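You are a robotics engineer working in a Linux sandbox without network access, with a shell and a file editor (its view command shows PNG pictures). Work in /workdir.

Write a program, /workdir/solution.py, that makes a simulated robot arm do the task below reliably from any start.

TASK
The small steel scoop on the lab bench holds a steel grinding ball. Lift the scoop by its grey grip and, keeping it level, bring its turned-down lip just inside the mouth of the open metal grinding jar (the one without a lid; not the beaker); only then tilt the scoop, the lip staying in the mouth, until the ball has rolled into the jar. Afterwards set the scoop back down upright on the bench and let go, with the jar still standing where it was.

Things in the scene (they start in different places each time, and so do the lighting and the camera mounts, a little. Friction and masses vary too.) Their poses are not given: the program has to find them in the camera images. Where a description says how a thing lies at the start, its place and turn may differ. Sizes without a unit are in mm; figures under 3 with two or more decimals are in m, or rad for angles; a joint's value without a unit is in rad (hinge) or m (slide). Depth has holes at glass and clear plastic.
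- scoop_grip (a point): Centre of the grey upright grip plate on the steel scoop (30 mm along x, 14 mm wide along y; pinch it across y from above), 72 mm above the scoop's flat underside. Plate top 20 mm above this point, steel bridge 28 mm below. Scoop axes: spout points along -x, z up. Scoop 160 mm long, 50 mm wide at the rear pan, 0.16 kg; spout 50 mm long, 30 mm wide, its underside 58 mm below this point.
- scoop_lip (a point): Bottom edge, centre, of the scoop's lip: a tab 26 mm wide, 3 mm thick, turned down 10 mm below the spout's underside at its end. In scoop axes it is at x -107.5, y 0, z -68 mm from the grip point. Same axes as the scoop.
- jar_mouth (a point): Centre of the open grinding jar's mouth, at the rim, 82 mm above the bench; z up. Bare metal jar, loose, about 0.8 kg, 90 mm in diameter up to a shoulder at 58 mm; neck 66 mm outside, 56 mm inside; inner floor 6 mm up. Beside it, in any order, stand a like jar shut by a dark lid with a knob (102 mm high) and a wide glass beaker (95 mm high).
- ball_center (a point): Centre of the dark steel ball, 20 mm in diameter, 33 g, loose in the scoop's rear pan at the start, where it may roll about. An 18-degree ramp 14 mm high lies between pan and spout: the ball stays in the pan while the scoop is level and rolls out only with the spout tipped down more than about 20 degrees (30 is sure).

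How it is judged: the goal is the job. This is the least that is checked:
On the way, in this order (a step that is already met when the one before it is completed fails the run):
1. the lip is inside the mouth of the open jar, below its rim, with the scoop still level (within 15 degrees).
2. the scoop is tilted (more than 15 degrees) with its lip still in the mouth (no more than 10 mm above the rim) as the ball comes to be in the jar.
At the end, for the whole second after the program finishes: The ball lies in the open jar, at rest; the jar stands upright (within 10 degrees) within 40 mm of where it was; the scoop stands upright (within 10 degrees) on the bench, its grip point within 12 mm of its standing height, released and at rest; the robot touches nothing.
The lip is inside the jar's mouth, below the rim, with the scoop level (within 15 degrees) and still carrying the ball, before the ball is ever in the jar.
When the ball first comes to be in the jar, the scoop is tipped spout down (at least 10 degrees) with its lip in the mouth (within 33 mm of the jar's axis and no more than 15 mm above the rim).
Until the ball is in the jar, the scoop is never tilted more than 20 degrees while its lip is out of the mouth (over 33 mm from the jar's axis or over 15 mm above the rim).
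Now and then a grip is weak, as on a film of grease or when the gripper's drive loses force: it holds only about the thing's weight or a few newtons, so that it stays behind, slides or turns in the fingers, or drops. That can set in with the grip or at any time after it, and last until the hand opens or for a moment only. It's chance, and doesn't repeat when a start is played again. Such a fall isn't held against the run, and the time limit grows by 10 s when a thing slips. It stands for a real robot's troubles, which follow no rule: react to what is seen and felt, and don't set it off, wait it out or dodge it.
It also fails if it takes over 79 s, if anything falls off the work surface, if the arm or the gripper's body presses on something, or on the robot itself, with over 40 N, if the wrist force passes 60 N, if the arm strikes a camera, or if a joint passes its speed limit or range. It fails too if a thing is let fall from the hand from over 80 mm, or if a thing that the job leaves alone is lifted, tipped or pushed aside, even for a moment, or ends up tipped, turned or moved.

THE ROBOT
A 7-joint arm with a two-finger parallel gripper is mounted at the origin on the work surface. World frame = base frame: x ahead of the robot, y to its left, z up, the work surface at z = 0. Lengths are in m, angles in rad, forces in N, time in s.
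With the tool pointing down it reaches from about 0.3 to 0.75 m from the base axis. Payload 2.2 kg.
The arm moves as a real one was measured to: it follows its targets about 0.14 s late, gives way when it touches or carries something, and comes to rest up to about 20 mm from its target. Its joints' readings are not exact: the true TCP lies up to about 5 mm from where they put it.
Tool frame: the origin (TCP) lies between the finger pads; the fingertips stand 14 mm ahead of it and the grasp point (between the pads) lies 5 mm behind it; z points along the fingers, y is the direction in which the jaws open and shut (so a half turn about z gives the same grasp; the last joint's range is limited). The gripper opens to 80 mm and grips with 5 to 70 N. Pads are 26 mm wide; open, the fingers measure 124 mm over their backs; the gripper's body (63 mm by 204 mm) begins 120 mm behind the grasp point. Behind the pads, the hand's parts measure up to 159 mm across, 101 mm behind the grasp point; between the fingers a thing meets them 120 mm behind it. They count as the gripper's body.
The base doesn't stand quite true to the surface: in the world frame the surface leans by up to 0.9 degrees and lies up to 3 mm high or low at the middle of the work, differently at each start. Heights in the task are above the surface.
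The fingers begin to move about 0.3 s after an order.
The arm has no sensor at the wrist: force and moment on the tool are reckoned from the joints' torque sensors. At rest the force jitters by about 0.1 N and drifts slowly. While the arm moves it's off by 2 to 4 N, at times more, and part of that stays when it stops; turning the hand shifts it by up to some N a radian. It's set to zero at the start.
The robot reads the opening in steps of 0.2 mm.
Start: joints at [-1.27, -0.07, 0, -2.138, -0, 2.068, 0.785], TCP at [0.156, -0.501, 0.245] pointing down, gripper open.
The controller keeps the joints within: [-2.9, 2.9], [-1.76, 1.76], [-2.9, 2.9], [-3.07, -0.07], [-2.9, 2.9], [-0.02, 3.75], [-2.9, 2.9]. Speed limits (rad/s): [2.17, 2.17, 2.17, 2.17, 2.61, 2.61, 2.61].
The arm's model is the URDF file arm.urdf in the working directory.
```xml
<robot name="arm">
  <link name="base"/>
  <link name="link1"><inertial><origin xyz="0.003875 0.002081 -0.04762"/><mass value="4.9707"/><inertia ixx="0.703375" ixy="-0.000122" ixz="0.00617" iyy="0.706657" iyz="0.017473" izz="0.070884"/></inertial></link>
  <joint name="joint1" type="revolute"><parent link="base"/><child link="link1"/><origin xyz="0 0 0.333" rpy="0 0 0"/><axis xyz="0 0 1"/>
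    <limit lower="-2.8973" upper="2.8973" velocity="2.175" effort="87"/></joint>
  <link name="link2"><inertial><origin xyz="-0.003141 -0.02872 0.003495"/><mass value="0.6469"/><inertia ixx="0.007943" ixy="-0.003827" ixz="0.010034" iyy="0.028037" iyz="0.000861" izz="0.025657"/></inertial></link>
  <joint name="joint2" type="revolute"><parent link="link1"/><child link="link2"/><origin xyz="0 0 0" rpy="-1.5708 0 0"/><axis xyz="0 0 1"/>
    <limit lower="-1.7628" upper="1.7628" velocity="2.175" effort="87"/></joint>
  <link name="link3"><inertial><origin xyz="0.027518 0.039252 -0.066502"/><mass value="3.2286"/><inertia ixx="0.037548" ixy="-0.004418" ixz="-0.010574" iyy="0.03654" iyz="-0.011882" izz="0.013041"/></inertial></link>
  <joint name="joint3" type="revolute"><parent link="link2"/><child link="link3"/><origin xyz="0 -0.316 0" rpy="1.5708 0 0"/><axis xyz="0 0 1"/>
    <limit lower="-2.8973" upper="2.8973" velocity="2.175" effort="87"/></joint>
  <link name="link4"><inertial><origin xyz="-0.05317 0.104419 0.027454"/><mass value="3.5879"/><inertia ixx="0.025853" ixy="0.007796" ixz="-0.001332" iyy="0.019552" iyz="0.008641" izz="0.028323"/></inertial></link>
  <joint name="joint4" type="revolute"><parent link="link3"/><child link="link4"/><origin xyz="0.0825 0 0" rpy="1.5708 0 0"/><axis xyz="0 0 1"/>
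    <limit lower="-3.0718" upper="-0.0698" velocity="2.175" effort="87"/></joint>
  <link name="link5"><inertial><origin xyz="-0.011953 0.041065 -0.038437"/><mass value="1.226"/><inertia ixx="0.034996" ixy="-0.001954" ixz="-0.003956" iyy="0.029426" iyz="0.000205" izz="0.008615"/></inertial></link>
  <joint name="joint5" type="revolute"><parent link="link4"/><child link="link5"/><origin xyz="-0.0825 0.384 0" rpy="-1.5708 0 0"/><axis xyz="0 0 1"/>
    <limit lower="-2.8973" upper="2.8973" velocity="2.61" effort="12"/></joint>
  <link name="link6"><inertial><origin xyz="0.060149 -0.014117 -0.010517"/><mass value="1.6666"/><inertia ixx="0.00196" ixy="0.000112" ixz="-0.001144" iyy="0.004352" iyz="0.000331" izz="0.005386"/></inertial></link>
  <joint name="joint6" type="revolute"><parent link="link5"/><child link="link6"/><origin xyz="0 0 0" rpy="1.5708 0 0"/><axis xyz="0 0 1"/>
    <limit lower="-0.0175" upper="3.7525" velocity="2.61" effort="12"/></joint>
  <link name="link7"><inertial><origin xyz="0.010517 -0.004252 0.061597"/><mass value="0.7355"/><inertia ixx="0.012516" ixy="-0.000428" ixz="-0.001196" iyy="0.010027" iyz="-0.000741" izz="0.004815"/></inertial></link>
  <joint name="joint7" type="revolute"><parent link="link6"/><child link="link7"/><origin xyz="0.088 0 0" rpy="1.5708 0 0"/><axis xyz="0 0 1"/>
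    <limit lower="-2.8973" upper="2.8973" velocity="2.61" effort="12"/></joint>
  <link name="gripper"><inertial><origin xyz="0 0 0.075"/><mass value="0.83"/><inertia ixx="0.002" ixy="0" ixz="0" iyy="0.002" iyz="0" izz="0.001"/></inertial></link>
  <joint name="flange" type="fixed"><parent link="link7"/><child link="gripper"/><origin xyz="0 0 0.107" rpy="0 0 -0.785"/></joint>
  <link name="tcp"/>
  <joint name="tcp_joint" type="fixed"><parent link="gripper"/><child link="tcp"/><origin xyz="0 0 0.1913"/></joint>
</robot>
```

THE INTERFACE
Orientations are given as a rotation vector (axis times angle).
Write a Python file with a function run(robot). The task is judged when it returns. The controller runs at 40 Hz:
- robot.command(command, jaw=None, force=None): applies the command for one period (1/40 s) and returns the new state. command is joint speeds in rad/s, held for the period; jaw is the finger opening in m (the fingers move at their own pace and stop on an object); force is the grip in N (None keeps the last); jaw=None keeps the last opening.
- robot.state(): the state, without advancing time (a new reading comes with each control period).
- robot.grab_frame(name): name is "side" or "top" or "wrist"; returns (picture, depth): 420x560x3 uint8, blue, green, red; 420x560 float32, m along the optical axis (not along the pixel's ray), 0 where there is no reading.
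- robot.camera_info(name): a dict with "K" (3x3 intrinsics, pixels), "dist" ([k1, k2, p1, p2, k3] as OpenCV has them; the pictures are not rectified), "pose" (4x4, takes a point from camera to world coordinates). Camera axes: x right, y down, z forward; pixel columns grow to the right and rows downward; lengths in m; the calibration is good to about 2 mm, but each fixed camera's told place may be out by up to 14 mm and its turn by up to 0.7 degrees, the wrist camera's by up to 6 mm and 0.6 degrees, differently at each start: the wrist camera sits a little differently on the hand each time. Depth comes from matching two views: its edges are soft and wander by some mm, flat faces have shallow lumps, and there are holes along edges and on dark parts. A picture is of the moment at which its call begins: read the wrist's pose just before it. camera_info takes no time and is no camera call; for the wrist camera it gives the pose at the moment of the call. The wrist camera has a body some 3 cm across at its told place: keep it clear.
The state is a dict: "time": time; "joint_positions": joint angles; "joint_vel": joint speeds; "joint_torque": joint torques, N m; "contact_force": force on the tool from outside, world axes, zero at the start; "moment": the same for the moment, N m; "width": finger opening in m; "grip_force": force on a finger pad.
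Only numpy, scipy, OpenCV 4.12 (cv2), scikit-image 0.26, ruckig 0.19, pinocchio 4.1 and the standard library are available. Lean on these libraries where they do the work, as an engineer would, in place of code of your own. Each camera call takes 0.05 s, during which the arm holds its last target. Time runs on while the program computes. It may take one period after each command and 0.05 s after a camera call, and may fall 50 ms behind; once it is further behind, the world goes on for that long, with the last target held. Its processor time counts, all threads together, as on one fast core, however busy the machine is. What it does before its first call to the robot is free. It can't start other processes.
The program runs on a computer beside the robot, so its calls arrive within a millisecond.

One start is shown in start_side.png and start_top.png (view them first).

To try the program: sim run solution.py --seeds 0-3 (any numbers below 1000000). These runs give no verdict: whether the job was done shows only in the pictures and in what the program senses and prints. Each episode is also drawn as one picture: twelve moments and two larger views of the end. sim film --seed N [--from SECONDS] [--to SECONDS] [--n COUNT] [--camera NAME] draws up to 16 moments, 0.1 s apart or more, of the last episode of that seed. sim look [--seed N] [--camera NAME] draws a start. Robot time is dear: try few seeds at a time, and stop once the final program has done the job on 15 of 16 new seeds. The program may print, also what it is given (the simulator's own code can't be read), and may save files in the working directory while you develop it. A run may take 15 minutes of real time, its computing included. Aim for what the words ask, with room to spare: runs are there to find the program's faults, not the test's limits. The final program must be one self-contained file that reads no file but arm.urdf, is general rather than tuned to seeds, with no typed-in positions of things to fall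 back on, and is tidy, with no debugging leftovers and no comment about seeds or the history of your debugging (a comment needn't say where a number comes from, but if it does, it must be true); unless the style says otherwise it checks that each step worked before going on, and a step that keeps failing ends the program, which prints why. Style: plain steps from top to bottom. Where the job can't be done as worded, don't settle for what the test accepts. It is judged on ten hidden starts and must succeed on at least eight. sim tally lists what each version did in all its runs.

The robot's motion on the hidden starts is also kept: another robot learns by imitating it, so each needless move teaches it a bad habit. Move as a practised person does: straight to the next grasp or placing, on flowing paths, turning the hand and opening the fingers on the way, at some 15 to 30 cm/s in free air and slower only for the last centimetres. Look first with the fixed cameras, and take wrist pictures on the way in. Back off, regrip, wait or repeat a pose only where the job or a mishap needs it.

View /workdir/start_side.png

View /workdir/start_top.png

```bash
cd /workdir; ls -la; sim --help; nproc; python3 -V
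```

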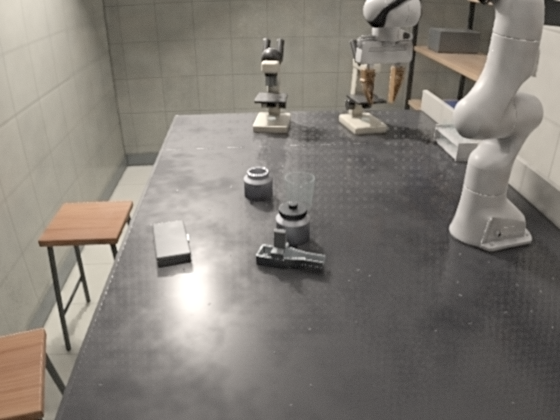

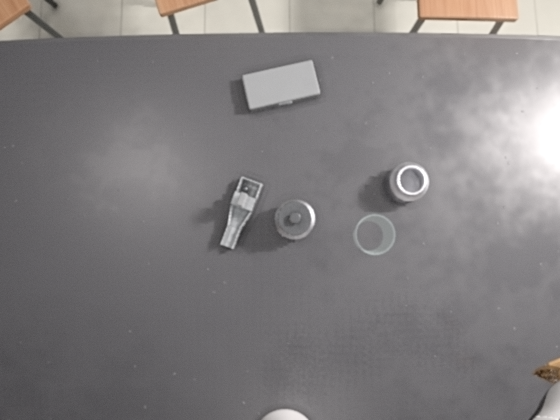

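```text
total 556
drwxr-xr-x  3 agent agent   4096 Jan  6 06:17 .
drwxr-xr-x 23 root  root    4096 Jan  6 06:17 ..
-rw-r--r--  1 agent agent   3568 Jan  1  1970 arm.urdf
drwxr-xr-x  2 agent agent   4096 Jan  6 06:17 pics
-rw-r--r--  1 agent agent 287246 Jan  1  1970 start_side.png
-rw-r--r--  1 agent agent 258231 Jan  1  1970 start_top.png
usage: sim [-h] {run,look,film,tally} ...

positional arguments:
  {run,look,film,tally}

options:
  -h, --help            show this help message and exit
4
Python 3.13.15
```

```bash
cd /workdir; for c in run look film tally; do sim $c --help; done; ls pics; cat arm.urdf | tail -8
mkdir -p dev; cat > dev/cap.py <<'E'
import numpy as np, pickle, os, time
def run(robot):
    d={}
    for n in ("top","side","wrist"):
        info=robot.camera_info(n)
        d[n]=(info,[robot.grab_frame(n) for _ in range(2)])
    d['state']=robot.state()
    print(d['state'])
    for n in ("top","side","wrist"): print(n,d[n][0])
    k=0
    while os.path.exists(f'/workdir/dev/cap{k}.pkl'): k+=1
    pickle.dump(d,open(f'/workdir/dev/cap{k}.pkl','wb'))
E
sim run dev/cap.py --seeds 0; ls dev pics
```

```text
usage: sim run [-h] [--seeds SEEDS] [--film] program

positional arguments:
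  program

options:
  -h, --help     show this help message and exit
  --seeds SEEDS
  --film
usage: sim look [-h] [--seed SEED] [--camera CAMERA]

options:
  -h, --help       show this help message and exit
  --seed SEED
  --camera CAMERA
usage: sim film [-h] [--seed SEED] [--from START] [--to STOP] [--n N]
                [--camera CAMERA]

options:
  -h, --help       show this help message and exit
  --seed SEED
  --from START
  --to STOP
  --n N
  --camera CAMERA
usage: sim tally [-h] [program]

positional arguments:
  program

options:
  -h, --help  show this help message and exit
  <link name="link7"><inertial><origin xyz="0.010517 -0.004252 0.061597"/><mass value="0.7355"/><inertia ixx="0.012516" ixy="-0.000428" ixz="-0.001196" iyy="0.010027" iyz="-0.000741" izz="0.004815"/></inertial></link>
  <joint name="joint7" type="revolute"><parent link="link6"/><child link="link7"/><origin xyz="0.088 0 0" rpy="1.5708 0 0"/><axis xyz="0 0 1"/>
    <limit lower="-2.8973" upper="2.8973" velocity="2.61" effort="12"/></joint>
  <link name="gripper"><inertial><origin xyz="0 0 0.075"/><mass value="0.83"/><inertia ixx="0.002" ixy="0" ixz="0" iyy="0.002" iyz="0" izz="0.001"/></inertial></link>
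  <joint name="flange" type="fixed"><parent link="link7"/><child link="gripper"/><origin xyz="0 0 0.107" rpy="0 0 -0.785"/></joint>
  <link name="tcp"/>
  <joint name="tcp_joint" type="fixed"><parent link="gripper"/><child link="tcp"/><origin xyz="0 0 0.1913"/></joint>
</robot>seed 0: ran (1.6 s)
  peaks (forces smoothed over 0.04 s; joint_speed as a share of its limit): {'wrist_N': 0.04, 'joint_speed': 0.0}
  printed:
    {'time': 0.3, 'joint_positions': array([-1.26999965e+00, -6.89984079e-02,  2.53331469e-05, -2.13803043e+00,
           -1.47825186e-06,  2.06781630e+00,  7.84998766e-01]), 'joint_vel': array([ 1.28661884e-03, -3.86649828e-03, -1.12624046e-03,  1.89942278e-03,
            4.57830156e-04, -2.06178175e-05,  1.93536823e-03]), 'joint_torque': array([-1.29719007e-02, -2.77765221e+01, -6.45748434e-02,  2.28036178e+01,
            5.72879569e-01,  2.41237002e+00, -8.85501104e-02]), 'contact_force': array([-0.15470081, -0.1117874 , -0.02325223]), 'moment': array([-0.02129976,  0.0066325 , -0.00582984]), 'grip_force': 0.0, 'width': 0.080472}
    top {'K': array([[529.83843515,   0.        , 287.6324017 ],
           [  0.        , 529.83843515, 206.39812749],
           [  0.        ,   0.        ,   1.        ]]), 'dist': array([-0.1096482,  0.       ,  0.       ,  0.       ,  0.       ]), 'pose': array([[ 0.00536925, -0.99476409,  0.1020567 ,  0.42498785],
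           [-0.99994144, -0.00438205,  0.00989477, -0.02957538],
           [-0.00939575, -0.10210386, -0.99472937,  1.23338536],
           [ 0.        ,  0.        ,  0.        ,  1.        ]])}
    side {'K': array([[458.69645008,   0.        , 275.42708766],
           [  0.        , 458.69645008, 214.03147352],
           [  0.        ,   0.        ,   1.        ]]), 'dist': array([-0.1498868,  0.       ,  0.       ,  0.       ,  0.       ]), 'pose': array([[-0.99867557,  0.0232974 , -0.0458731 ,  0.59558053],
           [ 0.05137341,  0.50019724, -0.8643862 ,  0.98041965],
           [ 0.00280765, -0.86559803, -0.50073163,  0.6512789 ],
           [ 0.        ,  0.        ,  0.        ,  1.        ]])}
    wrist {'K': array([[366.06049922,   0.        , 280.99296929],
           [  0.        , 366.06049922, 214.70894406],
           [  0.        ,   0.        ,   1.        ]]), 'dist': array([0.00188649, 0.        , 0.        , 0.        , 0.        ]), 'pose': array([[-9.55039517e-01, -2.84782886e-01, -8.24513761e-02,
             1.65790110e-01],
           [-2.96478504e-01,  9.17491234e-01,  2.65160956e-01,
            -5.85914302e-01],
           [ 1.35112486e-04,  2.77684252e-01, -9.60672388e-01,
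             4.15774854e-01],
           [ 0.00000000e+00,  0.00000000e+00,  0.00000000e+00,
             1.00000000e+00]])}
1 run
dev:
cap.py
cap0.pkl

pics:
```

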